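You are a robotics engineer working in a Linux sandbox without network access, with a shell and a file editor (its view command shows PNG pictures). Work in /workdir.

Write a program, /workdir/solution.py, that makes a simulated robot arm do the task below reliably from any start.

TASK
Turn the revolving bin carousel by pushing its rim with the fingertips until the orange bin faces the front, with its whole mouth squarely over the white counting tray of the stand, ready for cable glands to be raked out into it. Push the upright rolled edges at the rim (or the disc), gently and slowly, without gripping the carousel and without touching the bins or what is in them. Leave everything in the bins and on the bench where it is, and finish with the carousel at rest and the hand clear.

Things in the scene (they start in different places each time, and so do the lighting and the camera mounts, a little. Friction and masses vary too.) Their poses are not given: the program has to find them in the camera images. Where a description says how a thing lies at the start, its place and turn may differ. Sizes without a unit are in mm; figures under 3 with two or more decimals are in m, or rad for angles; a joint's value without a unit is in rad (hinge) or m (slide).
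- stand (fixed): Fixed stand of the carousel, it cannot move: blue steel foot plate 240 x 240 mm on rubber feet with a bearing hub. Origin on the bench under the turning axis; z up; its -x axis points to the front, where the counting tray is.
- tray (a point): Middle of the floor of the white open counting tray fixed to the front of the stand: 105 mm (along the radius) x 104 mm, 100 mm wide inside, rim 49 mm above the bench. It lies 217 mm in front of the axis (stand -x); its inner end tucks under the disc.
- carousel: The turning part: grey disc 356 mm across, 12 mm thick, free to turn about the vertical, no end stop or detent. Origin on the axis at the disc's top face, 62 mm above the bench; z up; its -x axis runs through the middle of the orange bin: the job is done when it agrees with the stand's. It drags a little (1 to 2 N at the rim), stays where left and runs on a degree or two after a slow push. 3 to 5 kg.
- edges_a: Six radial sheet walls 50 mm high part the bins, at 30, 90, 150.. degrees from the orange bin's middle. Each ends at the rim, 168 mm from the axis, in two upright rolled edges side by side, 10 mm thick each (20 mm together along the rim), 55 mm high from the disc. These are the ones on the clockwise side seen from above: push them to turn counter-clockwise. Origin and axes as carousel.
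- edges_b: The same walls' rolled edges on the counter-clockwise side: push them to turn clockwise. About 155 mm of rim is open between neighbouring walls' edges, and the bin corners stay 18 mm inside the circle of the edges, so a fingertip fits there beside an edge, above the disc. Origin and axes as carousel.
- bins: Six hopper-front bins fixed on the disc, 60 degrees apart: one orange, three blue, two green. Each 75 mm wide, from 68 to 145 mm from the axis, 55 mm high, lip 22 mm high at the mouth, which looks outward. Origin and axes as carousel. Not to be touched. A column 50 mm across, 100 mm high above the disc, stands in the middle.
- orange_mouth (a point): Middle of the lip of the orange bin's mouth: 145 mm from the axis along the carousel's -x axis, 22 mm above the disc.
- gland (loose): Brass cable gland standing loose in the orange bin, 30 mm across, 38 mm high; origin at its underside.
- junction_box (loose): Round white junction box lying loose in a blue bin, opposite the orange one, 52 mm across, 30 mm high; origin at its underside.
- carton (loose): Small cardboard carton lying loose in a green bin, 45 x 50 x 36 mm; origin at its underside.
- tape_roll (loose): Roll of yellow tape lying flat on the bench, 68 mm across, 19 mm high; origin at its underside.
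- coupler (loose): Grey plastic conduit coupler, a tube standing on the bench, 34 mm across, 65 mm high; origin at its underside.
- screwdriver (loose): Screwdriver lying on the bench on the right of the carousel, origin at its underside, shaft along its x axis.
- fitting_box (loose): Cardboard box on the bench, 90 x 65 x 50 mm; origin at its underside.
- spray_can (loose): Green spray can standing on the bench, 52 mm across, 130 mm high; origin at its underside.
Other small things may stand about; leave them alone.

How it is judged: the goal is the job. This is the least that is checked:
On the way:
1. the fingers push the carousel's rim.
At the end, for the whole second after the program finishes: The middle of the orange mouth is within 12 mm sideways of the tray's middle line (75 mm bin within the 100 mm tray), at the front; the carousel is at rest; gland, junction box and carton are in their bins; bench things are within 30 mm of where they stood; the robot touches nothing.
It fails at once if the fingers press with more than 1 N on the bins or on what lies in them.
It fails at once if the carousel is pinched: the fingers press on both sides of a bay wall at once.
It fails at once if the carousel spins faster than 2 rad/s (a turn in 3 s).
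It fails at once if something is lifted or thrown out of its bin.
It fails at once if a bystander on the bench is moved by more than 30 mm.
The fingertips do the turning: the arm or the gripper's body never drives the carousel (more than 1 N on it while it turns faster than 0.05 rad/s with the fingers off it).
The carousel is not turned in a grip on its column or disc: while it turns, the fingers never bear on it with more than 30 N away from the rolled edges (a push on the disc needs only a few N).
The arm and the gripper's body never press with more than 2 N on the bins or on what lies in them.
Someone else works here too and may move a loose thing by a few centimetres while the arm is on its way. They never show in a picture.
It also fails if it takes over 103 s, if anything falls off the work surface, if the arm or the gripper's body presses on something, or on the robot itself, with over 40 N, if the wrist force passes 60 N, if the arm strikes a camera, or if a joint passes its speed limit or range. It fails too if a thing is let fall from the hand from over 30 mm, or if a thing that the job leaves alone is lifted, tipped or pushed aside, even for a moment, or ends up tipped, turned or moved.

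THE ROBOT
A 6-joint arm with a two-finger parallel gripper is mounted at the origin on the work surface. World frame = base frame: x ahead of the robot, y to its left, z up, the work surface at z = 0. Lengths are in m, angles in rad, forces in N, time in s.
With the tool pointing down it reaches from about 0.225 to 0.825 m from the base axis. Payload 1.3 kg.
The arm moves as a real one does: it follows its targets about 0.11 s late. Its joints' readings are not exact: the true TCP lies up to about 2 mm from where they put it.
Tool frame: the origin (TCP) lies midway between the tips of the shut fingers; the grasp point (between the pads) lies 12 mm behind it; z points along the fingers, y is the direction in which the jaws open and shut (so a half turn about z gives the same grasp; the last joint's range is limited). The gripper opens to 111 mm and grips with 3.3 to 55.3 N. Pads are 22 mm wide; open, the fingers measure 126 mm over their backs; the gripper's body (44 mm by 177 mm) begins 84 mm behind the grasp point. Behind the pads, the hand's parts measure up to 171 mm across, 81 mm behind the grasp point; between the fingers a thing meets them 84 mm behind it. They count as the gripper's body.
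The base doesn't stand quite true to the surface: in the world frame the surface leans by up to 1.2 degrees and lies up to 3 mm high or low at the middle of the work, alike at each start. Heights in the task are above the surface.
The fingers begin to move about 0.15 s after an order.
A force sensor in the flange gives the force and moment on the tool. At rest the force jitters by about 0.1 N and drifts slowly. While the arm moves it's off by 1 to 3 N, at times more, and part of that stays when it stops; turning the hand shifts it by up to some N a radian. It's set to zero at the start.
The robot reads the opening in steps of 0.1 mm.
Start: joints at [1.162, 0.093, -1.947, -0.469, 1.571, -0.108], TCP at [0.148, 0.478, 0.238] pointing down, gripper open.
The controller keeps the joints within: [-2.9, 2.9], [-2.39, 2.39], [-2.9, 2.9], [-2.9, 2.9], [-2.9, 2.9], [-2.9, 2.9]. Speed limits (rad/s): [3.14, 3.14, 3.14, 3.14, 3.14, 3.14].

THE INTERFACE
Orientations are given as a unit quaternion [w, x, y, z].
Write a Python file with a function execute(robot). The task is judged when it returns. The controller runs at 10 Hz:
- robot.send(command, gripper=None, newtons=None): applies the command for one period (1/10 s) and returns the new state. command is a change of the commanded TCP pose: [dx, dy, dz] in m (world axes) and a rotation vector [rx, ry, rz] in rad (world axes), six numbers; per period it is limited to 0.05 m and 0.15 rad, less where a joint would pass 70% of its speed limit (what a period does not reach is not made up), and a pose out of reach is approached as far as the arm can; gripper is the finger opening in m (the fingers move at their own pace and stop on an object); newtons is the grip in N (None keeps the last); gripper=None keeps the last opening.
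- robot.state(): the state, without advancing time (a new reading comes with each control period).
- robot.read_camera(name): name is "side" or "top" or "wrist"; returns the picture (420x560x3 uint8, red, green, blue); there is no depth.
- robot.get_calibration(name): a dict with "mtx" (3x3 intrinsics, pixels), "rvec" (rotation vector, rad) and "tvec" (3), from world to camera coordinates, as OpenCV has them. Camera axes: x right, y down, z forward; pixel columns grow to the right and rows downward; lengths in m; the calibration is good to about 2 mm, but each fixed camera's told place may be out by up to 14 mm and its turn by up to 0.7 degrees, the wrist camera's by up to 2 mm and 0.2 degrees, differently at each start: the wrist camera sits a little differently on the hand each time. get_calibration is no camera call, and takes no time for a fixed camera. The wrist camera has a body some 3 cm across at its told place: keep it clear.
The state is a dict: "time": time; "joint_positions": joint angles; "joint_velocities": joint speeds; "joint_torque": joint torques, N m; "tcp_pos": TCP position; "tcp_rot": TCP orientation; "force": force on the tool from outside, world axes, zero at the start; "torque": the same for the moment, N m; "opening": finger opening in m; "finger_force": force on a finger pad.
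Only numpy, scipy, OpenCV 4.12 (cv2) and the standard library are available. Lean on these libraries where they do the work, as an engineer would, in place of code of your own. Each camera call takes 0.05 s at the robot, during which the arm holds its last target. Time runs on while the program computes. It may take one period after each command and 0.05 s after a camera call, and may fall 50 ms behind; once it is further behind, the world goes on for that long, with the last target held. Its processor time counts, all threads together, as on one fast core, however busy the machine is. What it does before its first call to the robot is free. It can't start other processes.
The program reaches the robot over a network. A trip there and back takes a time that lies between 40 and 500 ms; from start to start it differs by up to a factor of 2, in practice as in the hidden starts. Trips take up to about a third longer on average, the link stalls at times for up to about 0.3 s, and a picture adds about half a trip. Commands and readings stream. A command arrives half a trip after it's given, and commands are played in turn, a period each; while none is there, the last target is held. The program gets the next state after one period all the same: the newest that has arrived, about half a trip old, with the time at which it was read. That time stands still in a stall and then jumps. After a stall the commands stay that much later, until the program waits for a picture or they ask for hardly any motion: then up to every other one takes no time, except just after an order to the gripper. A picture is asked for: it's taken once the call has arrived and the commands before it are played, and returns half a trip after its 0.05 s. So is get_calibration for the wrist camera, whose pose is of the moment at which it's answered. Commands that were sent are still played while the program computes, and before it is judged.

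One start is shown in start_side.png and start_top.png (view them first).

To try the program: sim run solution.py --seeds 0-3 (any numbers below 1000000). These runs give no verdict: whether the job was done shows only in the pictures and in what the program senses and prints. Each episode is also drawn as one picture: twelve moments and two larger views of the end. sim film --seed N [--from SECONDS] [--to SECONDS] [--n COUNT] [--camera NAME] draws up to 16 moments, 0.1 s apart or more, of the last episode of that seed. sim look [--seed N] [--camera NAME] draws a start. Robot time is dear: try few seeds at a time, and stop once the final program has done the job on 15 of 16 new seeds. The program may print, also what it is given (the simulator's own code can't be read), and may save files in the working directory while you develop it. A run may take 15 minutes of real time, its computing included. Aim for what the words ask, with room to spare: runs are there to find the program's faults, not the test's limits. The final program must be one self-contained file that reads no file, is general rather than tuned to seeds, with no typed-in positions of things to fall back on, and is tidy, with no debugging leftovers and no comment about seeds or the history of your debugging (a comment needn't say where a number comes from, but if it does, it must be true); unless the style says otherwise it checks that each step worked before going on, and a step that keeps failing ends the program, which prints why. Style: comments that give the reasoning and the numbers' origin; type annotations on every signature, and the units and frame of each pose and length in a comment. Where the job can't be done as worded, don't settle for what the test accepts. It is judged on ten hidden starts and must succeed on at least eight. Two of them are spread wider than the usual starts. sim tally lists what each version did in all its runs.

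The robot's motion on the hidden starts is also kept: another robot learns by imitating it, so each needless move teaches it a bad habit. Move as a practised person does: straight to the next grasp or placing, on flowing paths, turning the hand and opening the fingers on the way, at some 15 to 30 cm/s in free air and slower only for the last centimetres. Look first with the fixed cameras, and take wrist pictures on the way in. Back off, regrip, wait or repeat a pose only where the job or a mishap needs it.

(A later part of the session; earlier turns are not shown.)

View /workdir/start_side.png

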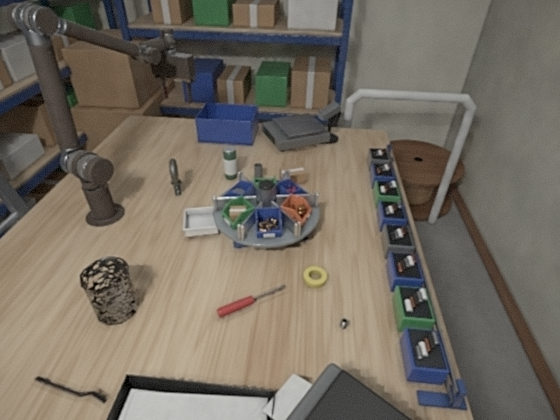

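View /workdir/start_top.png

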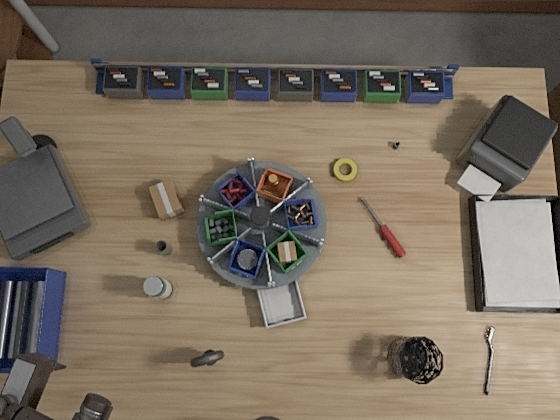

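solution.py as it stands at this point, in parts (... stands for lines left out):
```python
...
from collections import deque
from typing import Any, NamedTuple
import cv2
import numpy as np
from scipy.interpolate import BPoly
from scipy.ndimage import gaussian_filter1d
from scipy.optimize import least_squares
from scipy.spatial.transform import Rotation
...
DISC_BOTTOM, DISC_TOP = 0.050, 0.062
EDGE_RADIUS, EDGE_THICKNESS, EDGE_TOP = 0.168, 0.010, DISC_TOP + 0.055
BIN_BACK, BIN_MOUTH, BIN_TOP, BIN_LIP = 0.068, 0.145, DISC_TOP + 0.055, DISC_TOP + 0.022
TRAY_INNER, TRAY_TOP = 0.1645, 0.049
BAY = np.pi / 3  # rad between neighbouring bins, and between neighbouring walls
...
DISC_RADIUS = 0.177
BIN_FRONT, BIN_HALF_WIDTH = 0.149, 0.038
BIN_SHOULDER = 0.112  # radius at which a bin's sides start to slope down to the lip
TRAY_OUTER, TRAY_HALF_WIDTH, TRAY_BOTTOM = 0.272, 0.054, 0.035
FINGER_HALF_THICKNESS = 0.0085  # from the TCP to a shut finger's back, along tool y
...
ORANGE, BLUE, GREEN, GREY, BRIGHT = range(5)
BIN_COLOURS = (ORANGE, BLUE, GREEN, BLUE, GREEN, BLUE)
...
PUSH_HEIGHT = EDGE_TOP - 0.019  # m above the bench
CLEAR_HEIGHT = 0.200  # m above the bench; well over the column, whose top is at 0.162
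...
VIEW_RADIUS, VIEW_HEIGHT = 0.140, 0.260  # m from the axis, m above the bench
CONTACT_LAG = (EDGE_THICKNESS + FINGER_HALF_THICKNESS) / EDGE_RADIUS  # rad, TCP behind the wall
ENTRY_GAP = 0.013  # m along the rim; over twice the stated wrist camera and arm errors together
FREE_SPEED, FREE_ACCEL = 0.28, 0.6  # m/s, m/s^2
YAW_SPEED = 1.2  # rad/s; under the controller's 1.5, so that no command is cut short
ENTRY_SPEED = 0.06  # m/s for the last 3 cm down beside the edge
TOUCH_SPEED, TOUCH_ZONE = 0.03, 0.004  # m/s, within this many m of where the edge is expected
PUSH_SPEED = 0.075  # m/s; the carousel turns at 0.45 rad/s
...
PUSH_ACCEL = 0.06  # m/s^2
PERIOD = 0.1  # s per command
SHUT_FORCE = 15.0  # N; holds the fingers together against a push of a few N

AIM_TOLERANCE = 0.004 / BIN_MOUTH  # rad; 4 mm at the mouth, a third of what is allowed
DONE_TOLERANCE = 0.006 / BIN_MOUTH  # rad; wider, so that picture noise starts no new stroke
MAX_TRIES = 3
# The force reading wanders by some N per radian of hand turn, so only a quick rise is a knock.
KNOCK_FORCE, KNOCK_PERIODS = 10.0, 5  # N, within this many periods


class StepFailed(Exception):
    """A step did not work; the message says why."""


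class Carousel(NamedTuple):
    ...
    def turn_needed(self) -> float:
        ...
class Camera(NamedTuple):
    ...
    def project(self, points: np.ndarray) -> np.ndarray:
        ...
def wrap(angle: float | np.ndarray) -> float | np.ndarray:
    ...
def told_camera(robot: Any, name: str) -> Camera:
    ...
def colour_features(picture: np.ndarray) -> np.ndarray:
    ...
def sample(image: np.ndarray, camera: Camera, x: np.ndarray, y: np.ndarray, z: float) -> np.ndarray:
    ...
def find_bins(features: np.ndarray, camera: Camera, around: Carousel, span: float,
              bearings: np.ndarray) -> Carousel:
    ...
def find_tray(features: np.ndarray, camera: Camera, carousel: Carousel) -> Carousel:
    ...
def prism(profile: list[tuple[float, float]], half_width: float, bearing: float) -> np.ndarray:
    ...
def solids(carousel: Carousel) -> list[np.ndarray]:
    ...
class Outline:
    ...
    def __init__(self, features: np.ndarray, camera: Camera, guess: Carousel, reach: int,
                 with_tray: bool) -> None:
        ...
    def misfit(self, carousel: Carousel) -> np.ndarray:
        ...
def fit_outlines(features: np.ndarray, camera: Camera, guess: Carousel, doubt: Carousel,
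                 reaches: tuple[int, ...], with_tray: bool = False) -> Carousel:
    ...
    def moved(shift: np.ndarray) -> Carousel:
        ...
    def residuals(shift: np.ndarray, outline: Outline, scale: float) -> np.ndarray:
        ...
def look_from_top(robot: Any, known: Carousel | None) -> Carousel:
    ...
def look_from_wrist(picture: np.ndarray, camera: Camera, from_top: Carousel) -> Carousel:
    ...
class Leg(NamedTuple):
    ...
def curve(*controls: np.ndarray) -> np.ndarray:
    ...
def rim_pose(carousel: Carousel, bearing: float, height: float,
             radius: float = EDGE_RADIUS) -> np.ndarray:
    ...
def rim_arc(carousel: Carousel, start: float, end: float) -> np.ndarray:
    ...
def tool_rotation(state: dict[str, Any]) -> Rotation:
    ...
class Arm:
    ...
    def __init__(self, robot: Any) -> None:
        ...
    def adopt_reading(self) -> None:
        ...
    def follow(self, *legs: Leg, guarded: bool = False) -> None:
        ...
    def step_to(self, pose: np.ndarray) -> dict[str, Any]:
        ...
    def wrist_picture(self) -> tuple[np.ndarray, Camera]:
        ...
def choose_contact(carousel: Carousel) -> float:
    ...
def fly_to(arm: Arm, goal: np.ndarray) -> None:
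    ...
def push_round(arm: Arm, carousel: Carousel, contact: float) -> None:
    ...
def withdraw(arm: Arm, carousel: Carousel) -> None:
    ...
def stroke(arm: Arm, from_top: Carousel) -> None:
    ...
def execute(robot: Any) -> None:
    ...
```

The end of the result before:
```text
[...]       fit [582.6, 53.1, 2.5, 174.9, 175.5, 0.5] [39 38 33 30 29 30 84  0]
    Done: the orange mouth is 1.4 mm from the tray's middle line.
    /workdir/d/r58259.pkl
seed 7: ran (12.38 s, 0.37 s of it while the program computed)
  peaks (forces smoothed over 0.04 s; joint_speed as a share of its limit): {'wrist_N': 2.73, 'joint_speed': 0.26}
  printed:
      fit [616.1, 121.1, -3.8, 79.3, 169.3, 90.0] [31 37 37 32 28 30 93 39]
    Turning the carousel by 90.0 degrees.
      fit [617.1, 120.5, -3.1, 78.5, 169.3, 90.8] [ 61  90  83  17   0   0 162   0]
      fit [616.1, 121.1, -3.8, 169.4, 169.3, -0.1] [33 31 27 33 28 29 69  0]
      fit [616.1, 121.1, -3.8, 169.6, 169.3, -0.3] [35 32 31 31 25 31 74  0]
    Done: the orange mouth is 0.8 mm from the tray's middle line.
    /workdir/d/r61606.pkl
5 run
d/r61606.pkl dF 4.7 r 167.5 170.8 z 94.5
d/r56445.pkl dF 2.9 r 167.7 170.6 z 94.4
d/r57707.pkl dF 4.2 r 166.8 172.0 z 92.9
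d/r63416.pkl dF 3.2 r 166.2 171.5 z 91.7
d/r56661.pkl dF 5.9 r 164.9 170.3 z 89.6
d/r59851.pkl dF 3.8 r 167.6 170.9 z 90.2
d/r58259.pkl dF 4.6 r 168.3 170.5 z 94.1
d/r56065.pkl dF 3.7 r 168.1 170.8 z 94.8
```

```bash
cd /workdir; sed -i 's/KNOCK_PERIODS = 10.0, 5/KNOCK_PERIODS = 12.0, 5/' solution.py
for e in -3.5 6; do (cat solution.py dbg_tail.py; cat <<E
_p=push_round;N=[0]
def push_round(a,c,k):
    if not N[0]:c=c._replace(tray=c.tray+np.sign(c.turn_needed())*np.radians($e))
    N[0]+=1;_p(a,c,k)
E
) > inj.py; sim run inj.py --seeds 9 | grep -v drawn; done; cat solution.py; awk 'length>100' solution.py
```

```text
seed 9: ran (12.92 s, 0.39 s of it while the program computed)
  peaks (forces smoothed over 0.04 s; joint_speed as a share of its limit): {'wrist_N': 3.02, 'joint_speed': 0.29}
  printed:
      fit [618.7, -9.3, -0.3, 128.0, 190.8, 62.9] [38 32 34 25 33 30 90 39]
    Turning the carousel by 62.9 degrees.
      fit [605.6, -18.0, -2.4, 127.8, 190.8, 63.0] [ 77  88  41   0   0  89 163   0]
      fit [618.7, -9.3, -0.3, 188.1, 190.8, 2.7] [25 29 23 32 27 29 79  0]
      fit [618.7, -9.3, -0.3, 190.6, 190.8, 0.2] [28 32 29 31 30 30 82  0]
    Done: the orange mouth is 0.5 mm from the tray's middle line.
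    /workdir/d/r61872.pkl
1 run
seed 9: ran (18.93 s, 0.54 s of it while the program computed)
  peaks (forces smoothed over 0.04 s; joint_speed as a share of its limit): {'wrist_N': 3.02, 'joint_speed': 0.48}
  printed:
      fit [618.7, -9.3, -0.3, 128.0, 190.8, 62.9] [38 32 34 25 33 30 90 39]
    Turning the carousel by 62.9 degrees.
      fit [605.6, -18.0, -2.4, 127.8, 190.8, 63.0] [ 77  88  41   0   0  89 163   0]
      fit [618.7, -9.3, -0.3, 197.2, 190.8, -6.4] [26 28 33 31 31 30 76  0]
      fit [618.7, -9.3, -0.3, 197.6, 190.8, -6.7] [31 35 28 30 31 34 82  0]
    Turning the carousel by -6.7 degrees.
      fit [605.7, -22.0, -4.1, 197.5, 190.8, -6.6] [106  68   0   0  42  91 165   0]
      fit [618.7, -9.3, -0.3, 193.2, 190.8, -2.4] [24 31 31 32 31 30 79  0]
      fit [618.7, -9.3, -0.3, 190.8, 190.8, 0.1] [21 33 27 31 30 25 77  0]
    Done: the orange mouth is 0.1 mm from the tray's middle line.
    /workdir/d/r61872.pkl
1 run
"""Turn the bin carousel until the orange bin faces the counting tray.

The top camera finds the carousel and the turn it needs. One wrist picture on the way in
places it exactly in the arm's frame. The shut fingers then go down behind a rolled edge and
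push it round in one stroke, on the robot's side of the carousel. The top camera checks the
result: it sees both the bins and the tray, so its own mounting error cancels.

Lengths are in m, angles in rad, times in s and forces in N. Positions are in the world (base)
frame unless a comment says otherwise. A "bearing" is a direction seen from the carousel's axis,
counter-clockwise from world +x. A hand "pose" is [x, y, z, yaw]: the TCP in the world frame,
fingers straight down, with the tool's x axis turned by yaw from world +x.
"""
from collections import deque
from typing import Any, NamedTuple

import cv2
import numpy as np
from scipy.interpolate import BPoly
from scipy.ndimage import gaussian_filter1d
from scipy.optimize import least_squares
from scipy.spatial.transform import Rotation

# Sizes from the task description (m): radii from the carousel's axis, heights above the bench.
DISC_BOTTOM, DISC_TOP = 0.050, 0.062
EDGE_RADIUS, EDGE_THICKNESS, EDGE_TOP = 0.168, 0.010, DISC_TOP + 0.055
BIN_BACK, BIN_MOUTH, BIN_TOP, BIN_LIP = 0.068, 0.145, DISC_TOP + 0.055, DISC_TOP + 0.022
TRAY_INNER, TRAY_TOP = 0.1645, 0.049
BAY = np.pi / 3  # rad between neighbouring bins, and between neighbouring walls
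# Outer sizes as they show in wrist pictures (m), again as radii and heights above the bench.
DISC_RADIUS = 0.177
BIN_FRONT, BIN_HALF_WIDTH = 0.149, 0.038
BIN_SHOULDER = 0.112  # radius at which a bin's sides start to slope down to the lip
TRAY_OUTER, TRAY_HALF_WIDTH, TRAY_BOTTOM = 0.272, 0.054, 0.035
FINGER_HALF_THICKNESS = 0.0085  # from the TCP to a shut finger's back, along tool y

# Channels of colour_features(), and the bins' colours going round from the orange one.
ORANGE, BLUE, GREEN, GREY, BRIGHT = range(5)
BIN_COLOURS = (ORANGE, BLUE, GREEN, BLUE, GREEN, BLUE)

# The fingertips overlap the edge by 19 mm, which keeps them 14 mm above the bins' lips.
PUSH_HEIGHT = EDGE_TOP - 0.019  # m above the bench
CLEAR_HEIGHT = 0.200  # m above the bench; well over the column, whose top is at 0.162
# From here the wrist camera sees three bins and over a third of the rim.
VIEW_RADIUS, VIEW_HEIGHT = 0.140, 0.260  # m from the axis, m above the bench
CONTACT_LAG = (EDGE_THICKNESS + FINGER_HALF_THICKNESS) / EDGE_RADIUS  # rad, TCP behind the wall
ENTRY_GAP = 0.013  # m along the rim; over twice the stated wrist camera and arm errors together

FREE_SPEED, FREE_ACCEL = 0.28, 0.6  # m/s, m/s^2
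YAW_SPEED = 1.2  # rad/s; under the controller's 1.5, so that no command is cut short
ENTRY_SPEED = 0.06  # m/s for the last 3 cm down beside the edge
TOUCH_SPEED, TOUCH_ZONE = 0.03, 0.004  # m/s, within this many m of where the edge is expected
PUSH_SPEED = 0.075  # m/s; the carousel turns at 0.45 rad/s
# The least drag on the heaviest carousel (1 N, 5 kg) brakes the rim at about 0.35 m/s^2.
# The finger brakes far more softly, so the edge stays on it and does not run on.
PUSH_ACCEL = 0.06  # m/s^2
PERIOD = 0.1  # s per command
SHUT_FORCE = 15.0  # N; holds the fingers together against a push of a few N

AIM_TOLERANCE = 0.004 / BIN_MOUTH  # rad; 4 mm at the mouth, a third of what is allowed
DONE_TOLERANCE = 0.006 / BIN_MOUTH  # rad; wider, so that picture noise starts no new stroke
MAX_TRIES = 3
# The force reading wanders by some N per radian of hand turn, so only a quick rise is a knock.
KNOCK_FORCE, KNOCK_PERIODS = 12.0, 5  # N, within this many periods


class StepFailed(Exception):
    """A step did not work; the message says why."""


class Carousel(NamedTuple):
    """The carousel in the world frame, as one camera sees it."""

    x: float  # m, axis
    y: float  # m, axis
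    z: float  # m, bench surface under it
    orange: float  # rad, bearing of the orange bin's middle
    tray: float  # rad, bearing of the tray's middle line

    def turn_needed(self) -> float:
        """Shortest turn (rad, counter-clockwise positive) that brings the bin to the tray."""
        return float(wrap(self.tray - self.orange))


class Camera(NamedTuple):
    """A pinhole camera."""

    matrix: np.ndarray  # intrinsics, pixels
    rotation: Rotation  # camera axes to world axes
    position: np.ndarray  # m, world

    def project(self, points: np.ndarray) -> np.ndarray:
        """Pixels (..., 2: column, row) of world points (..., 3; m)."""
        rays = (points - self.position) @ self.rotation.as_matrix() @ self.matrix.T
        return rays[..., :2] / rays[..., 2:]


def wrap(angle: float | np.ndarray) -> float | np.ndarray:
    """The same angle (rad) within half a turn of zero."""
    return (angle + np.pi) % (2 * np.pi) - np.pi


def told_camera(robot: Any, name: str) -> Camera:
    """The camera as its calibration has it now."""
    told = robot.get_calibration(name)
    rotation = Rotation.from_rotvec(told["rvec"]).inv()
    return Camera(told["mtx"], rotation, -rotation.apply(told["tvec"]))


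# ---------------------------------------------------------------------------- seeing

def colour_features(picture: np.ndarray) -> np.ndarray:
    """How orange, blue, green, grey (less warm than the wooden bench) and bright each pixel is.

    The colours are divided by the brightness, which takes out shadows. The brightness is first
    blurred about as much as the cameras blur colour, and 30 is added to calm dark pixels' noise.
    """
    r, g, b = np.moveaxis(picture.astype(np.float32), 2, 0)
    bright = cv2.GaussianBlur(r + g + b + 30, (0, 0), 1.5)
    grey = np.minimum(b - r, 0.04 * bright)  # a blue bin is no greyer than the disc
    colours = np.dstack([r - g, b - np.maximum(r, g), g - np.maximum(r, b), grey])
    return np.dstack([colours / bright[..., None], bright])


def sample(image: np.ndarray, camera: Camera, x: np.ndarray, y: np.ndarray, z: float) -> np.ndarray:
    """The image's values at a 2-D grid of world points (m) of one height."""
    pixels = camera.project(np.dstack([x, y, np.full_like(x, z)]))
    return cv2.remap(image, pixels.astype(np.float32), None, cv2.INTER_LINEAR)


def find_bins(features: np.ndarray, camera: Camera, around: Carousel, span: float,
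              bearings: np.ndarray) -> Carousel:
    """Find the ring of coloured bins roughly, by matching its plan view.

    The axis is sought within `span` (m, world x and y) of that of `around`, with the orange
    bin at each of `bearings` (rad).
    """
    cell, half = 0.006, 30  # m per cell of the plan view; half the template's side, in cells
    steps = np.arange(-span - half * cell, span + half * cell, cell)
    xs, ys = around.x + steps, around.y + steps
    # The thresholds lie above the wood's and the disc's values, and below the bins'.
    coloured = np.clip((features[..., :GREY] - np.float32([0.10, 0.03, 0.02])) / 0.07, 0, 1)
    plan = sample(coloured, camera, *np.meshgrid(xs, ys, indexing="ij"), (BIN_TOP + BIN_LIP) / 2)
    dx, dy = np.mgrid[-half:half + 1, -half:half + 1] * cell
    matches = []
    for orange in bearings:
        template = np.zeros(dx.shape + (3,), np.float32)
        for index, colour in enumerate(BIN_COLOURS):
            local = (dx + 1j * dy) * np.exp(-1j * (orange + index * BAY))
            template[(local.real > BIN_BACK) & (local.real < BIN_MOUTH)
                     & (abs(local.imag) < BIN_HALF_WIDTH), colour] = 1
        scores = cv2.matchTemplate(plan, template - template.mean(axis=(0, 1)), cv2.TM_CCORR)
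        _, score, _, (column, row) = cv2.minMaxLoc(scores)
        matches.append((score / template.sum(), xs[row + half], ys[column + half], orange))
    _, x, y, orange = max(matches)
    return around._replace(x=x, y=y, orange=orange)


def find_tray(features: np.ndarray, camera: Camera, carousel: Carousel) -> Carousel:
    """Find the tray roughly: a grey patch just outside the disc, with wood on both sides."""
    bearings = np.radians(np.arange(0, 360, 2))
    along, across = np.meshgrid(np.linspace(DISC_RADIUS + 0.015, TRAY_OUTER - 0.010, 10),
                                np.linspace(-1.4, 1.4, 28) * TRAY_HALF_WIDTH)
    spots = carousel.x + 1j * carousel.y + np.outer(np.exp(1j * bearings), along + 1j * across)
    grey = sample(features[..., GREY], camera, spots.real, spots.imag, TRAY_TOP)
    grey = np.clip(grey, np.median(grey), 0)  # nothing counts for less than wood or more than white
    inside = abs(across.ravel()) < TRAY_HALF_WIDTH
    contrast = grey[:, inside].mean(axis=1) - grey[:, ~inside].mean(axis=1)
    return carousel._replace(tray=bearings[np.argmax(contrast)])


def prism(profile: list[tuple[float, float]], half_width: float, bearing: float) -> np.ndarray:
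    """Corners (m, world axes, from the stand's origin) of a widened (radius, height) profile."""
    corners = [(r, side, z) for r, z in profile for side in (-half_width, half_width)]
    return Rotation.from_rotvec([0, 0, bearing]).apply(corners)


def solids(carousel: Carousel) -> list[np.ndarray]:
    """World corners (m) of the convex parts: the six bins, the disc and, last, the tray."""
    bin_side = [(BIN_BACK, DISC_TOP), (BIN_BACK, BIN_TOP), (BIN_SHOULDER, BIN_TOP),
                (BIN_FRONT, BIN_LIP), (BIN_FRONT, DISC_TOP)]
    tray_side = [(r, z) for r in (TRAY_INNER, TRAY_OUTER) for z in (TRAY_BOTTOM, TRAY_TOP)]
    rim = np.tile(DISC_RADIUS * np.exp(2j * np.pi * np.arange(36) / 36), 2)
    parts = [prism(bin_side, BIN_HALF_WIDTH, carousel.orange + index * BAY) for index in range(6)]
    parts.append(np.column_stack([rim.real, rim.imag, np.repeat([DISC_BOTTOM, DISC_TOP], 36)]))
    parts.append(prism(tray_side, TRAY_HALF_WIDTH, carousel.tray))
    return [part + carousel[:3] for part in parts]


class Outline:
    """Points on the parts' expected outlines, each paired with a colour step in the picture."""

    def __init__(self, features: np.ndarray, camera: Camera, guess: Carousel, reach: int,
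                 with_tray: bool) -> None:
        """Look for the steps up to `reach` pixels inside and outside the outlines."""
        self.camera = camera
        rows, count = [], 0
        for part, corners in enumerate(solids(guess)[:None if with_tray else -1]):
            pixels = camera.project(corners)
            hull = cv2.convexHull(pixels.astype(np.float32), returnPoints=False).ravel()
            for first, second in zip(hull, np.roll(hull, -1)):
                number = int(np.linalg.norm(pixels[second] - pixels[first]) / 3)  # 3 pixels apart
                rows += [(part, count + first, count + second, (k + 0.5) / number)
                         for k in range(number)]
            count += len(corners)
        part, first, second, share = map(np.array, zip(*rows))
        pixels = camera.project(np.vstack(solids(guess)))
        side = pixels[second] - pixels[first]
        point = pixels[first] + share[:, None] * side
        outward = side[:, ::-1] * [1, -1] / np.linalg.norm(side, axis=1, keepdims=True)

        # The outline is where the part's own colour falls off most steeply going outward.
        offsets = np.arange(-reach - 2, reach + 2.1, 0.5)  # pixels
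        line = point[:, None] + offsets[:, None] * outward[:, None]
        channel = np.array(BIN_COLOURS + (GREY, GREY))[part]
        each = np.arange(len(part))
        profile = cv2.remap(features, line.astype(np.float32), None, cv2.INTER_LINEAR)
        fall = -2 * gaussian_filter1d(profile[each, :, channel], 2, order=1, mode="nearest")
        # Dividing by the brightness drew each step towards its darker side; this undoes that.
        bright = profile[..., BRIGHT] + 1
        fall *= (bright / gaussian_filter1d(bright, 16, mode="nearest")) ** 2
        steepest = fall.argmax(axis=1)
        in_picture = ((line >= 0) & (line <= np.array(features.shape[1::-1]) - 1)).all(axis=(1, 2))
        found = in_picture & (fall[each, steepest] > 0.012) & (abs(offsets[steepest]) <= reach)
        self.part, self.first, self.second = part[found], first[found], second[found]
        self.share, self.outward = share[found, None], outward[found]
        self.seen = line[each, steepest][found]

    def misfit(self, carousel: Carousel) -> np.ndarray:
        """How far (pixels) each outline point of this carousel lies outside its colour step."""
        pixels = self.camera.project(np.vstack(solids(carousel)))
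        point = (1 - self.share) * pixels[self.first] + self.share * pixels[self.second]
        return ((point - self.seen) * self.outward).sum(axis=1)


def fit_outlines(features: np.ndarray, camera: Camera, guess: Carousel, doubt: Carousel,
                 reaches: tuple[int, ...], with_tray: bool = False) -> Carousel:
    """Refine a guess until the parts' outlines lie on the picture's, with a narrowing search.

    `doubt` is how far (m, rad) each value of the guess may be out; zero holds the value fixed.
    `reaches` are the search widths in pixels, one for each round.
    """
    def moved(shift: np.ndarray) -> Carousel:
        return Carousel(*(np.array(guess) + shift * doubt))

    def residuals(shift: np.ndarray, outline: Outline, scale: float) -> np.ndarray:
        # A Cauchy loss on the picture's part only: walls and the hand hide bits of the outlines.
        misfit = outline.misfit(moved(shift)) / scale
        return np.r_[np.sign(misfit) * np.sqrt(np.log1p(misfit ** 2)), shift]

    shift = np.zeros(len(guess))
    for reach in reaches:
        outline = Outline(features, camera, moved(shift), reach, with_tray)
        shift = least_squares(residuals, shift, args=(outline, reach / 2), ftol=1e-4, max_nfev=8).x
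    # In the top picture a whole bin has about 30 outline points, the disc 100 and the tray 35.
    support = np.bincount(outline.part[abs(outline.misfit(moved(shift))) < 2], minlength=8)
    bins, disc, tray = support[:6], support[6], support[7]
    if (bins >= 15).sum() < 2 or disc < 30 or (with_tray and tray < 12):
        raise StepFailed(f"too few outline points fit: bins {bins}, disc {disc}, tray {tray}")
    return moved(shift)


def look_from_top(robot: Any, known: Carousel | None) -> Carousel:
    """The carousel as the top camera has it.

    Once the fixed stand is `known`, only the turn is measured, as the arm may hide the tray.
    """
    features, camera = colour_features(robot.read_camera("top")), told_camera(robot, "top")
    all_round = np.radians(np.arange(0, 360, 10))
    if known is None:
        # The search covers all that the arm can reach ahead of it: x 0 to 1 m, y -0.5 to 0.5 m.
        guess = find_bins(features, camera, Carousel(0.5, 0, 0, 0, 0), 0.5, all_round)
        return fit_outlines(features, camera, find_tray(features, camera, guess),
                            Carousel(0.01, 0.01, 0.01, 0.1, 0.1), (6, 4, 4), with_tray=True)
    guess = known._replace(orange=find_bins(features, camera, known, 0.012, all_round).orange)
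    return fit_outlines(features, camera, guess, Carousel(0, 0, 0, 0.1, 0), (6, 4, 4))


def look_from_wrist(picture: np.ndarray, camera: Camera, from_top: Carousel) -> Carousel:
    """The carousel as the arm has it. The top camera's stated errors add up to some 30 mm."""
    features = colour_features(picture)
    guess = find_bins(features, camera, from_top._replace(z=0.0), 0.06, np.array([from_top.orange]))
    seen = fit_outlines(features, camera, guess, Carousel(0.01, 0.01, 0.002, 0.03, 0), (16, 8, 4))
    return seen._replace(tray=seen.orange + from_top.turn_needed())


# ---------------------------------------------------------------------------- moving

class Leg(NamedTuple):
    """A stretch of a path, with its limits."""

    poses: np.ndarray  # closely spaced hand poses, one to a row
    speed: float  # m/s
    accel: float = FREE_ACCEL  # m/s^2


def curve(*controls: np.ndarray) -> np.ndarray:
    """Hand poses along the Bezier curve of these control poses."""
    return BPoly(np.array(controls)[:, None], [0, 1])(np.linspace(0, 1, 100))


def rim_pose(carousel: Carousel, bearing: float, height: float,
             radius: float = EDGE_RADIUS) -> np.ndarray:
    """Hand pose at a bearing (rad, 0 to 2 pi), height (m above the bench) and radius (m).

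    A finger's flat, 22 mm wide back faces along the rim, so it holds on an edge through 10 mm
    of radial error. The wrist camera is on the inner side, which keeps the last joint near the
    middle of its range on the robot's side of the carousel.
    """
    return np.array([carousel.x + radius * np.cos(bearing), carousel.y + radius * np.sin(bearing),
                     carousel.z + height, bearing - np.pi])


def rim_arc(carousel: Carousel, start: float, end: float) -> np.ndarray:
    """Hand poses along the edges' circle at pushing height, between two bearings (rad)."""
    return np.array([rim_pose(carousel, b, PUSH_HEIGHT) for b in np.linspace(start, end, 200)])


def tool_rotation(state: dict[str, Any]) -> Rotation:
    """Tool axes to world axes, as read."""
    return Rotation.from_quat(np.roll(state["tcp_rot"], -1))


class Arm:
    """Streams paths to the robot and keeps track of the commanded pose."""

    def __init__(self, robot: Any) -> None:
        self.robot = robot
        camera = told_camera(robot, "wrist")
        self.adopt_reading()
        # The wrist camera's mount (tool frame, m), asked for once while the arm stands still.
        self.mount = Camera(camera.matrix, self.rotation.inv() * camera.rotation,
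                            self.rotation.inv().apply(camera.position - self.pose[:3]))

    def adopt_reading(self) -> None:
        """Commands are relative, so take the resting arm's reading as the commanded pose."""
        state = self.robot.state()
        self.rotation = tool_rotation(state)
        x, y, _ = self.rotation.apply([1, 0, 0])
        self.pose = np.r_[state["tcp_pos"], np.arctan2(y, x)]

    def follow(self, *legs: Leg, guarded: bool = False) -> None:
        """Run through the legs as one motion from rest to rest, with the fingers shut."""
        poses = np.vstack([legs[0].poses[:1]] + [leg.poses[1:] for leg in legs])
        limit, accel = np.repeat([leg[1:] for leg in legs],
                                 [len(leg.poses) - 1 for leg in legs], axis=0).T
        steps = np.diff(poses, axis=0)
        length = np.linalg.norm(steps[:, :3], axis=1) + 1e-9
        limit = np.minimum(limit, YAW_SPEED * length / (abs(steps[:, 3]) + 1e-9))
        # The fastest speeds within the limits: a pass for speeding up, and one for braking.
        speed = np.r_[0, np.minimum(limit[:-1], limit[1:]), 0]
        gain = 2 * accel * length
        for i in range(len(steps)):
            speed[i + 1] = min(speed[i + 1], (speed[i] ** 2 + gain[i]) ** 0.5)
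        for i in reversed(range(len(steps))):
            speed[i] = min(speed[i], (speed[i + 1] ** 2 + gain[i]) ** 0.5)
        times = np.r_[0, np.cumsum(2 * length / (speed[:-1] + speed[1:]))]
        ticks = np.linspace(0, times[-1], int(np.ceil(times[-1] / PERIOD)) + 1)[1:]

        forces = deque([self.robot.state()["force"]], maxlen=KNOCK_PERIODS)
        for pose in np.column_stack([np.interp(ticks, times, axis) for axis in poses.T]):
            force = self.step_to(pose)["force"]
            if guarded and np.linalg.norm(force - forces[0]) > KNOCK_FORCE:
                raise StepFailed("the fingers met far more force than the carousel's drag")
            forces.append(force)

    def step_to(self, pose: np.ndarray) -> dict[str, Any]:
        """Command a hand pose for one period; returns the new state."""
        rotation = Rotation.from_euler("xz", [np.pi, pose[3]])
        command = np.r_[pose[:3] - self.pose[:3], (rotation * self.rotation.inv()).as_rotvec()]
        self.pose, self.rotation = pose, rotation
        return self.robot.send(command, gripper=0.0, newtons=SHUT_FORCE)

    def wrist_picture(self) -> tuple[np.ndarray, Camera]:
        """A wrist picture and the camera that took it."""
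        for _ in range(2):  # the arm runs 0.11 s behind its targets
            self.step_to(self.pose)
        picture = self.robot.read_camera("wrist")
        self.adopt_reading()
        return picture, Camera(self.mount.matrix, self.rotation * self.mount.rotation,
                               self.pose[:3] + self.rotation.apply(self.mount.position))


# ---------------------------------------------------------------------------- the job

def choose_contact(carousel: Carousel) -> float:
    """Bearing (rad, 0 to 2 pi) of the TCP as the finger meets the best edge to push.

    That is the edge whose stroke is most nearly centred on the robot's side, where even half a
    turn stays within reach and the arm never lies over the bins.
    """
    turn = carousel.turn_needed()
    near_side = np.pi + np.arctan2(carousel.y, carousel.x)
    contacts = carousel.orange + (np.arange(6) + 0.5) * BAY - np.sign(turn) * CONTACT_LAG
    return near_side - turn / 2 + min(wrap(contacts + turn / 2 - near_side), key=abs)


def fly_to(arm: Arm, goal: np.ndarray) -> None:
    """Go to a hand pose in an arch: things as tall as the hand is high may stand beside it."""
    rise = min(0.10, 0.3 * np.linalg.norm(goal[:2] - arm.pose[:2]))  # m
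    way = goal - arm.pose
    arm.follow(Leg(curve(arm.pose, arm.pose + [0, 0, rise, way[3] / 4],
                         goal - way / 6 + [0, 0, 0.6 * rise, 0], goal), FREE_SPEED))


def push_round(arm: Arm, carousel: Carousel, contact: float) -> None:
    """Go down behind the edge met at the bearing `contact` (rad) and push it round, in one go."""
    turn = carousel.turn_needed()
    per_metre = np.sign(turn) / EDGE_RADIUS  # rad per m along the rim, in the pushing direction
    entry = contact - ENTRY_GAP * per_metre
    slow_from = contact - TOUCH_ZONE * per_metre
    slow_to = contact + min(TOUCH_ZONE * per_metre, turn / 2, key=abs)
    above = rim_pose(carousel, entry, EDGE_TOP + 0.010)
    beside = rim_pose(carousel, entry, PUSH_HEIGHT)
    arm.follow(
        Leg(curve(arm.pose, rim_pose(carousel, entry, CLEAR_HEIGHT), above, above), FREE_SPEED),
        Leg(curve(above, beside, beside, rim_pose(carousel, slow_from, PUSH_HEIGHT)), ENTRY_SPEED),
        Leg(rim_arc(carousel, slow_from, slow_to), TOUCH_SPEED, PUSH_ACCEL),
        Leg(rim_arc(carousel, slow_to, contact + turn), PUSH_SPEED, PUSH_ACCEL),
        guarded=True)


def withdraw(arm: Arm, carousel: Carousel) -> None:
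    """Ease back off the edge, so as not to drag it, and rise clear of the carousel."""
    back = arm.pose[3] + np.pi - np.sign(carousel.turn_needed()) * ENTRY_GAP / EDGE_RADIUS
    off = rim_pose(carousel, back, arm.pose[2] - carousel.z + 0.010)
    clear = rim_pose(carousel, back, CLEAR_HEIGHT, EDGE_RADIUS + 0.020)
    arm.follow(Leg(curve(arm.pose, off, clear), FREE_SPEED))


def stroke(arm: Arm, from_top: Carousel) -> None:
    """Make the turn that the top camera asks for, and leave the hand clear."""
    contact = choose_contact(from_top)
    sense = np.sign(from_top.turn_needed())
    entry = contact - sense * ENTRY_GAP / EDGE_RADIUS
    fly_to(arm, rim_pose(from_top._replace(z=0.0), entry, VIEW_HEIGHT, VIEW_RADIUS))
    carousel = look_from_wrist(*arm.wrist_picture(), from_top)
    try:
        push_round(arm, carousel, contact + wrap(carousel.orange - from_top.orange))
        # Check while the finger is still at the edge, where making up a little is one short push.
        # A shortfall of more than the finger's lag would mean that the edge has slipped past it.
        short = sense * look_from_top(arm.robot, from_top).turn_needed()
        if AIM_TOLERANCE < short < CONTACT_LAG:
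            here = arm.pose[3] + np.pi
            arm.follow(Leg(rim_arc(carousel, here, here + sense * short), TOUCH_SPEED, PUSH_ACCEL),
                       guarded=True)
    finally:
        withdraw(arm, carousel)


def execute(robot: Any) -> None:
    """Look and push until the orange bin is seen at the tray with the hand clear."""
    arm = Arm(robot)
    seen, trouble = None, ""
    for tries_left in range(MAX_TRIES, -1, -1):
        try:
            seen = look_from_top(robot, seen)
            off = seen.turn_needed()
            if abs(off) <= DONE_TOLERANCE:
                print(f"Done: the orange mouth is {1000 * BIN_MOUTH * abs(off):.1f} mm "
                      "from the tray's middle line.")
                return
            trouble = f"the orange bin is still {np.degrees(off):.1f} degrees from the tray"
            if tries_left:
                print(f"Turning the carousel by {np.degrees(off):.1f} degrees.")
                stroke(arm, seen)
        except StepFailed as failure:
            trouble = str(failure)
            print(f"A step failed: {trouble}.")
    print(f"Giving up after {MAX_TRIES} tries: {trouble}.")
```

```bash
cd /workdir; python3 - <<'E'
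s=open("solution.py").read()
s=s.replace("places it exactly in the arm's frame.","places it closely in the arm's frame.")
s=s.replace("The search covers all that the arm can reach ahead of it:","The search covers the bench ahead of the robot:")
s=s.replace("turn stays within reach and the arm never lies over the bins.","turn stays within the arm's reach and the last joint's range.")
s=s.replace("        found = in_picture","        # The weakest true step, from the white tray to the wood, falls by about 0.02 per pixel.\n        found = in_picture") if False else s
s=s.replace("        found = in_picture","        # Faint steps are noise or wood grain; one at the line's very end may peak beyond it.\n        found = in_picture")
open("solution.py","w").write(s)
E
sim run solution.py --seeds 100-107 > f1.txt; grep -v -e printed f1.txt
```

```text
seed 100: ran (11.45 s, 0.38 s of it while the program computed)
  peaks (forces smoothed over 0.04 s; joint_speed as a share of its limit): {'wrist_N': 2.33, 'joint_speed': 0.27}
    Turning the carousel by 65.2 degrees.
    Done: the orange mouth is 0.9 mm from the tray's middle line.
seed 101: ran (15.82 s, 0.38 s of it while the program computed)
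  peaks (forces smoothed over 0.04 s; joint_speed as a share of its limit): {'wrist_N': 2.28, 'joint_speed': 0.28}
    Turning the carousel by -141.7 degrees.
    Done: the orange mouth is 0.4 mm from the tray's middle line.
seed 102: ran (15.42 s, 0.38 s of it while the program computed)
  peaks (forces smoothed over 0.04 s; joint_speed as a share of its limit): {'wrist_N': 2.36, 'joint_speed': 0.3}
    Turning the carousel by 162.0 degrees.
    Done: the orange mouth is 2.7 mm from the tray's middle line.
seed 103: ran (15.57 s, 0.38 s of it while the program computed)
  peaks (forces smoothed over 0.04 s; joint_speed as a share of its limit): {'wrist_N': 2.97, 'joint_speed': 0.29}
    Turning the carousel by 134.7 degrees.
    Done: the orange mouth is 0.9 mm from the tray's middle line.
seed 104: ran (15.65 s, 0.4 s of it while the program computed)
  peaks (forces smoothed over 0.04 s; joint_speed as a share of its limit): {'wrist_N': 2.32, 'joint_speed': 0.26}
    Turning the carousel by -155.7 degrees.
    Done: the orange mouth is 0.5 mm from the tray's middle line.
seed 105: ran (15.86 s, 0.39 s of it while the program computed)
  peaks (forces smoothed over 0.04 s; joint_speed as a share of its limit): {'wrist_N': 3.87, 'joint_speed': 0.3}
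    Turning the carousel by 168.6 degrees.
    Done: the orange mouth is 2.7 mm from the tray's middle line.
seed 106: ran (13.62 s, 0.38 s of it while the program computed)
  peaks (forces smoothed over 0.04 s; joint_speed as a share of its limit): {'wrist_N': 3.6, 'joint_speed': 0.31}
    Turning the carousel by -93.8 degrees.
    Done: the orange mouth is 1.7 mm from the tray's middle line.
seed 107: ran (10.44 s, 0.38 s of it while the program computed)
  peaks (forces smoothed over 0.04 s; joint_speed as a share of its limit): {'wrist_N': 2.46, 'joint_speed': 0.29}
    Turning the carousel by 43.2 degrees.
    Done: the orange mouth is 0.7 mm from the tray's middle line.
seed 100 drawn, picture: /workdir/pics/film_34_100.png
seed 101 drawn, picture: /workdir/pics/film_34_101.png
seed 102 drawn, picture: /workdir/pics/film_34_102.png
seed 103 drawn, picture: /workdir/pics/film_34_103.png
seed 104 drawn, picture: /workdir/pics/film_34_104.png
seed 105 drawn, picture: /workdir/pics/film_34_105.png
seed 106 drawn, picture: /workdir/pics/film_34_106.png
seed 107 drawn, picture: /workdir/pics/film_34_107.png
8 run
```

```bash
cd /workdir; sim run solution.py --seeds 108-115 | grep -v -e printed -e drawn; python3 - <<'E'
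import cv2,glob,numpy as np
T=[cv2.imread(glob.glob(f"pics/film_*_{i}.png")[0])[775:1125,660:1080] for i in range(100,116)]
cv2.imwrite("pics/m.png",np.vstack([np.hstack(T[r*4:r*4+4]) for r in range(4)]))
E
sim tally
```

View /workdir/pics/m.png

```text
seed 108: ran (11.82 s, 0.37 s of it while the program computed)
  peaks (forces smoothed over 0.04 s; joint_speed as a share of its limit): {'wrist_N': 2.28, 'joint_speed': 0.27}
    Turning the carousel by 69.9 degrees.
    Done: the orange mouth is 0.9 mm from the tray's middle line.
seed 109: ran (17.22 s, 0.38 s of it while the program computed)
  peaks (forces smoothed over 0.04 s; joint_speed as a share of its limit): {'wrist_N': 3.41, 'joint_speed': 0.31}
    Turning the carousel by 179.1 degrees.
    Done: the orange mouth is 0.8 mm from the tray's middle line.
seed 110: ran (14.77 s, 0.37 s of it while the program computed)
  peaks (forces smoothed over 0.04 s; joint_speed as a share of its limit): {'wrist_N': 3.38, 'joint_speed': 0.29}
    Turning the carousel by 123.2 degrees.
    Done: the orange mouth is 1.2 mm from the tray's middle line.
seed 111: ran (11.08 s, 0.37 s of it while the program computed)
  peaks (forces smoothed over 0.04 s; joint_speed as a share of its limit): {'wrist_N': 3.58, 'joint_speed': 0.29}
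    Turning the carousel by 49.1 degrees.
    Done: the orange mouth is 1.4 mm from the tray's middle line.
seed 112: ran (13.74 s, 0.37 s of it while the program computed)
  peaks (forces smoothed over 0.04 s; joint_speed as a share of its limit): {'wrist_N': 3.11, 'joint_speed': 0.28}
    Turning the carousel by -113.4 degrees.
    Done: the orange mouth is 1.1 mm from the tray's middle line.
seed 113: ran (13.17 s, 0.38 s of it while the program computed)
  peaks (forces smoothed over 0.04 s; joint_speed as a share of its limit): {'wrist_N': 2.43, 'joint_speed': 0.28}
    Turning the carousel by -87.9 degrees.
    Done: the orange mouth is 4.0 mm from the tray's middle line.
seed 114: ran (16.18 s, 0.38 s of it while the program computed)
  peaks (forces smoothed over 0.04 s; joint_speed as a share of its limit): {'wrist_N': 2.2, 'joint_speed': 0.31}
    Turning the carousel by 176.2 degrees.
    Done: the orange mouth is 2.9 mm from the tray's middle line.
seed 115: ran (15.79 s, 0.36 s of it while the program computed)
  peaks (forces smoothed over 0.04 s; joint_speed as a share of its limit): {'wrist_N': 2.33, 'joint_speed': 0.25}
    Turning the carousel by -154.7 degrees.
    Done: the orange mouth is 2.1 mm from the tray's middle line.
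8 run
version 1, grab.py: 2 runs, on seeds 0-1; peak wrist force 0 N, highest fall 0 mm, largest shift of a thing to be left alone 0 mm
version 2, grab.py: 12 runs, on seeds 2-13; peak wrist force 0 N, highest fall 0 mm, largest shift of a thing to be left alone 0 mm
version 3, g2.py: 2 runs, on seeds 0-1; peak wrist force 1 N, highest fall 0 mm, largest shift of a thing to be left alone 0 mm
version 4, dbg.py: 3 runs, on seeds 0-2; peak wrist force 3 N, highest fall 0 mm, largest shift of a thing to be left alone 0 mm
version 5, dbg.py: 5 runs, on seeds 3-7; peak wrist force 4 N, highest fall 0 mm, largest shift of a thing to be left alone 0 mm
version 6, inj.py: 1 runs, on seeds 9; peak wrist force 3 N, highest fall 0 mm, largest shift of a thing to be left alone 0 mm
version 7, inj.py: 1 runs, on seeds 9; peak wrist force 3 N, highest fall 0 mm, largest shift of a thing to be left alone 0 mm
version 8, solution.py as it stands: 16 runs, on seeds 100-115; peak wrist force 4 N, highest fall 0 mm, largest shift of a thing to be left alone 0 mm
```

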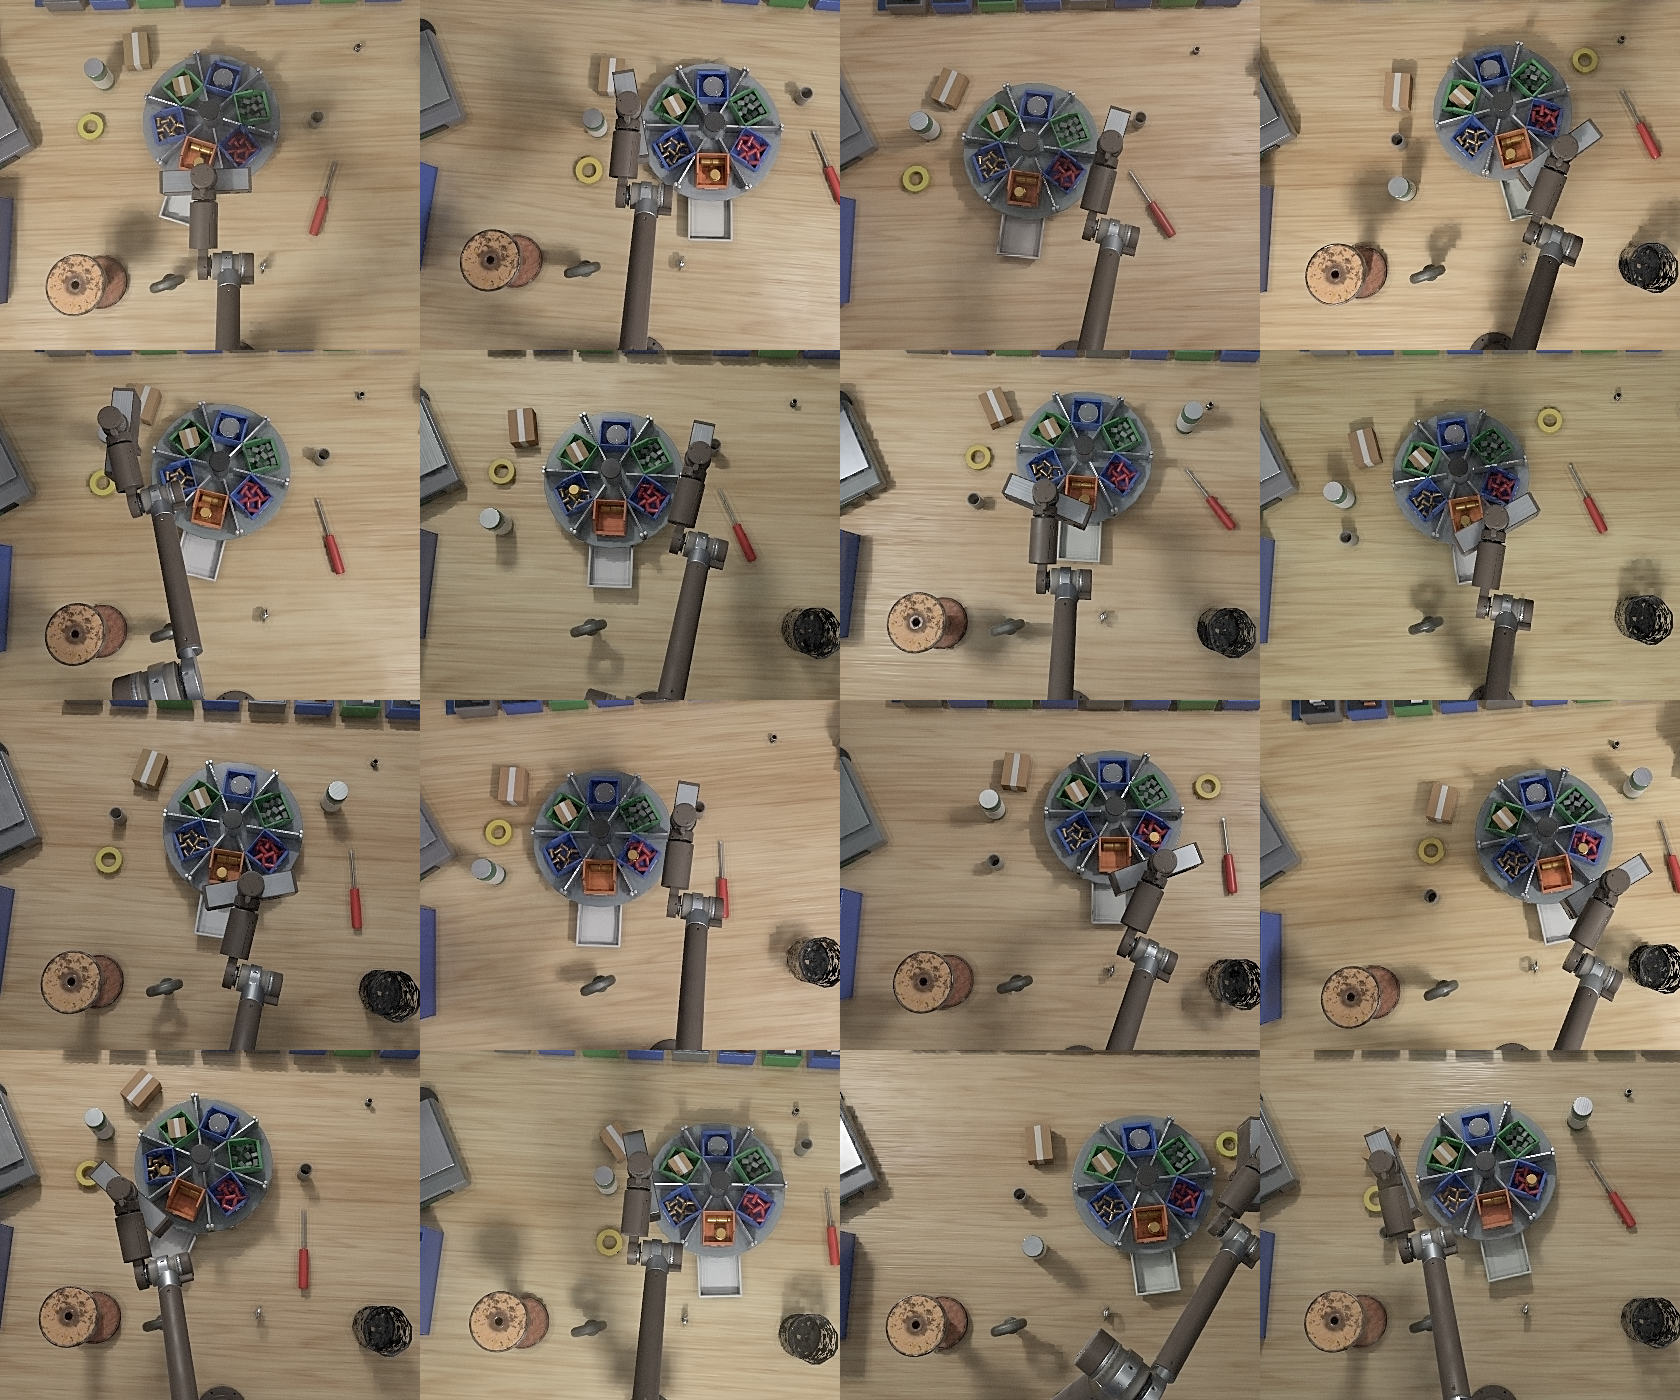

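```bash
cd /workdir; python3 - <<'E'
import cv2,glob,numpy as np
a,b=[cv2.imread(glob.glob(f"pics/film_*_{i}.png")[0]) for i in (109,114)]
z=cv2.convertScaleAbs(cv2.resize(a[820:1045,730:955],(450,450),interpolation=cv2.INTER_CUBIC),alpha=1.5)
s=cv2.resize(b[470:650,900:1200],(750,450),interpolation=cv2.INTER_CUBIC)
cv2.imwrite("pics/z.png",np.vstack([np.hstack([z,s]),b[675:]]))
E
grep -n -i -E "dbg|seed|pickle|open\(" solution.py; sim tally | tail -1
```

View /workdir/pics/z.png

```text
version 8, solution.py as it stands: 16 runs, on seeds 100-115; peak wrist force 4 N, highest fall 0 mm, largest shift of a thing to be left alone 0 mm
```

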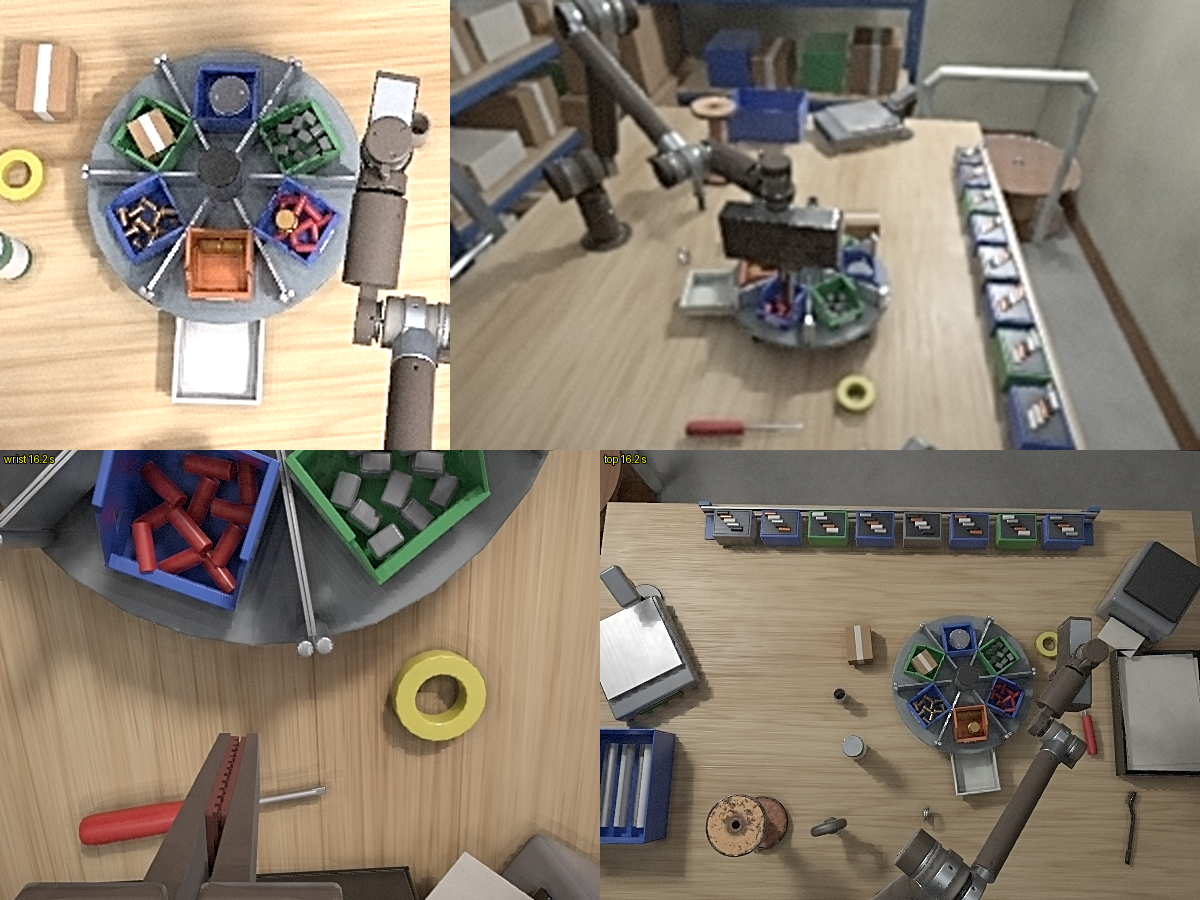

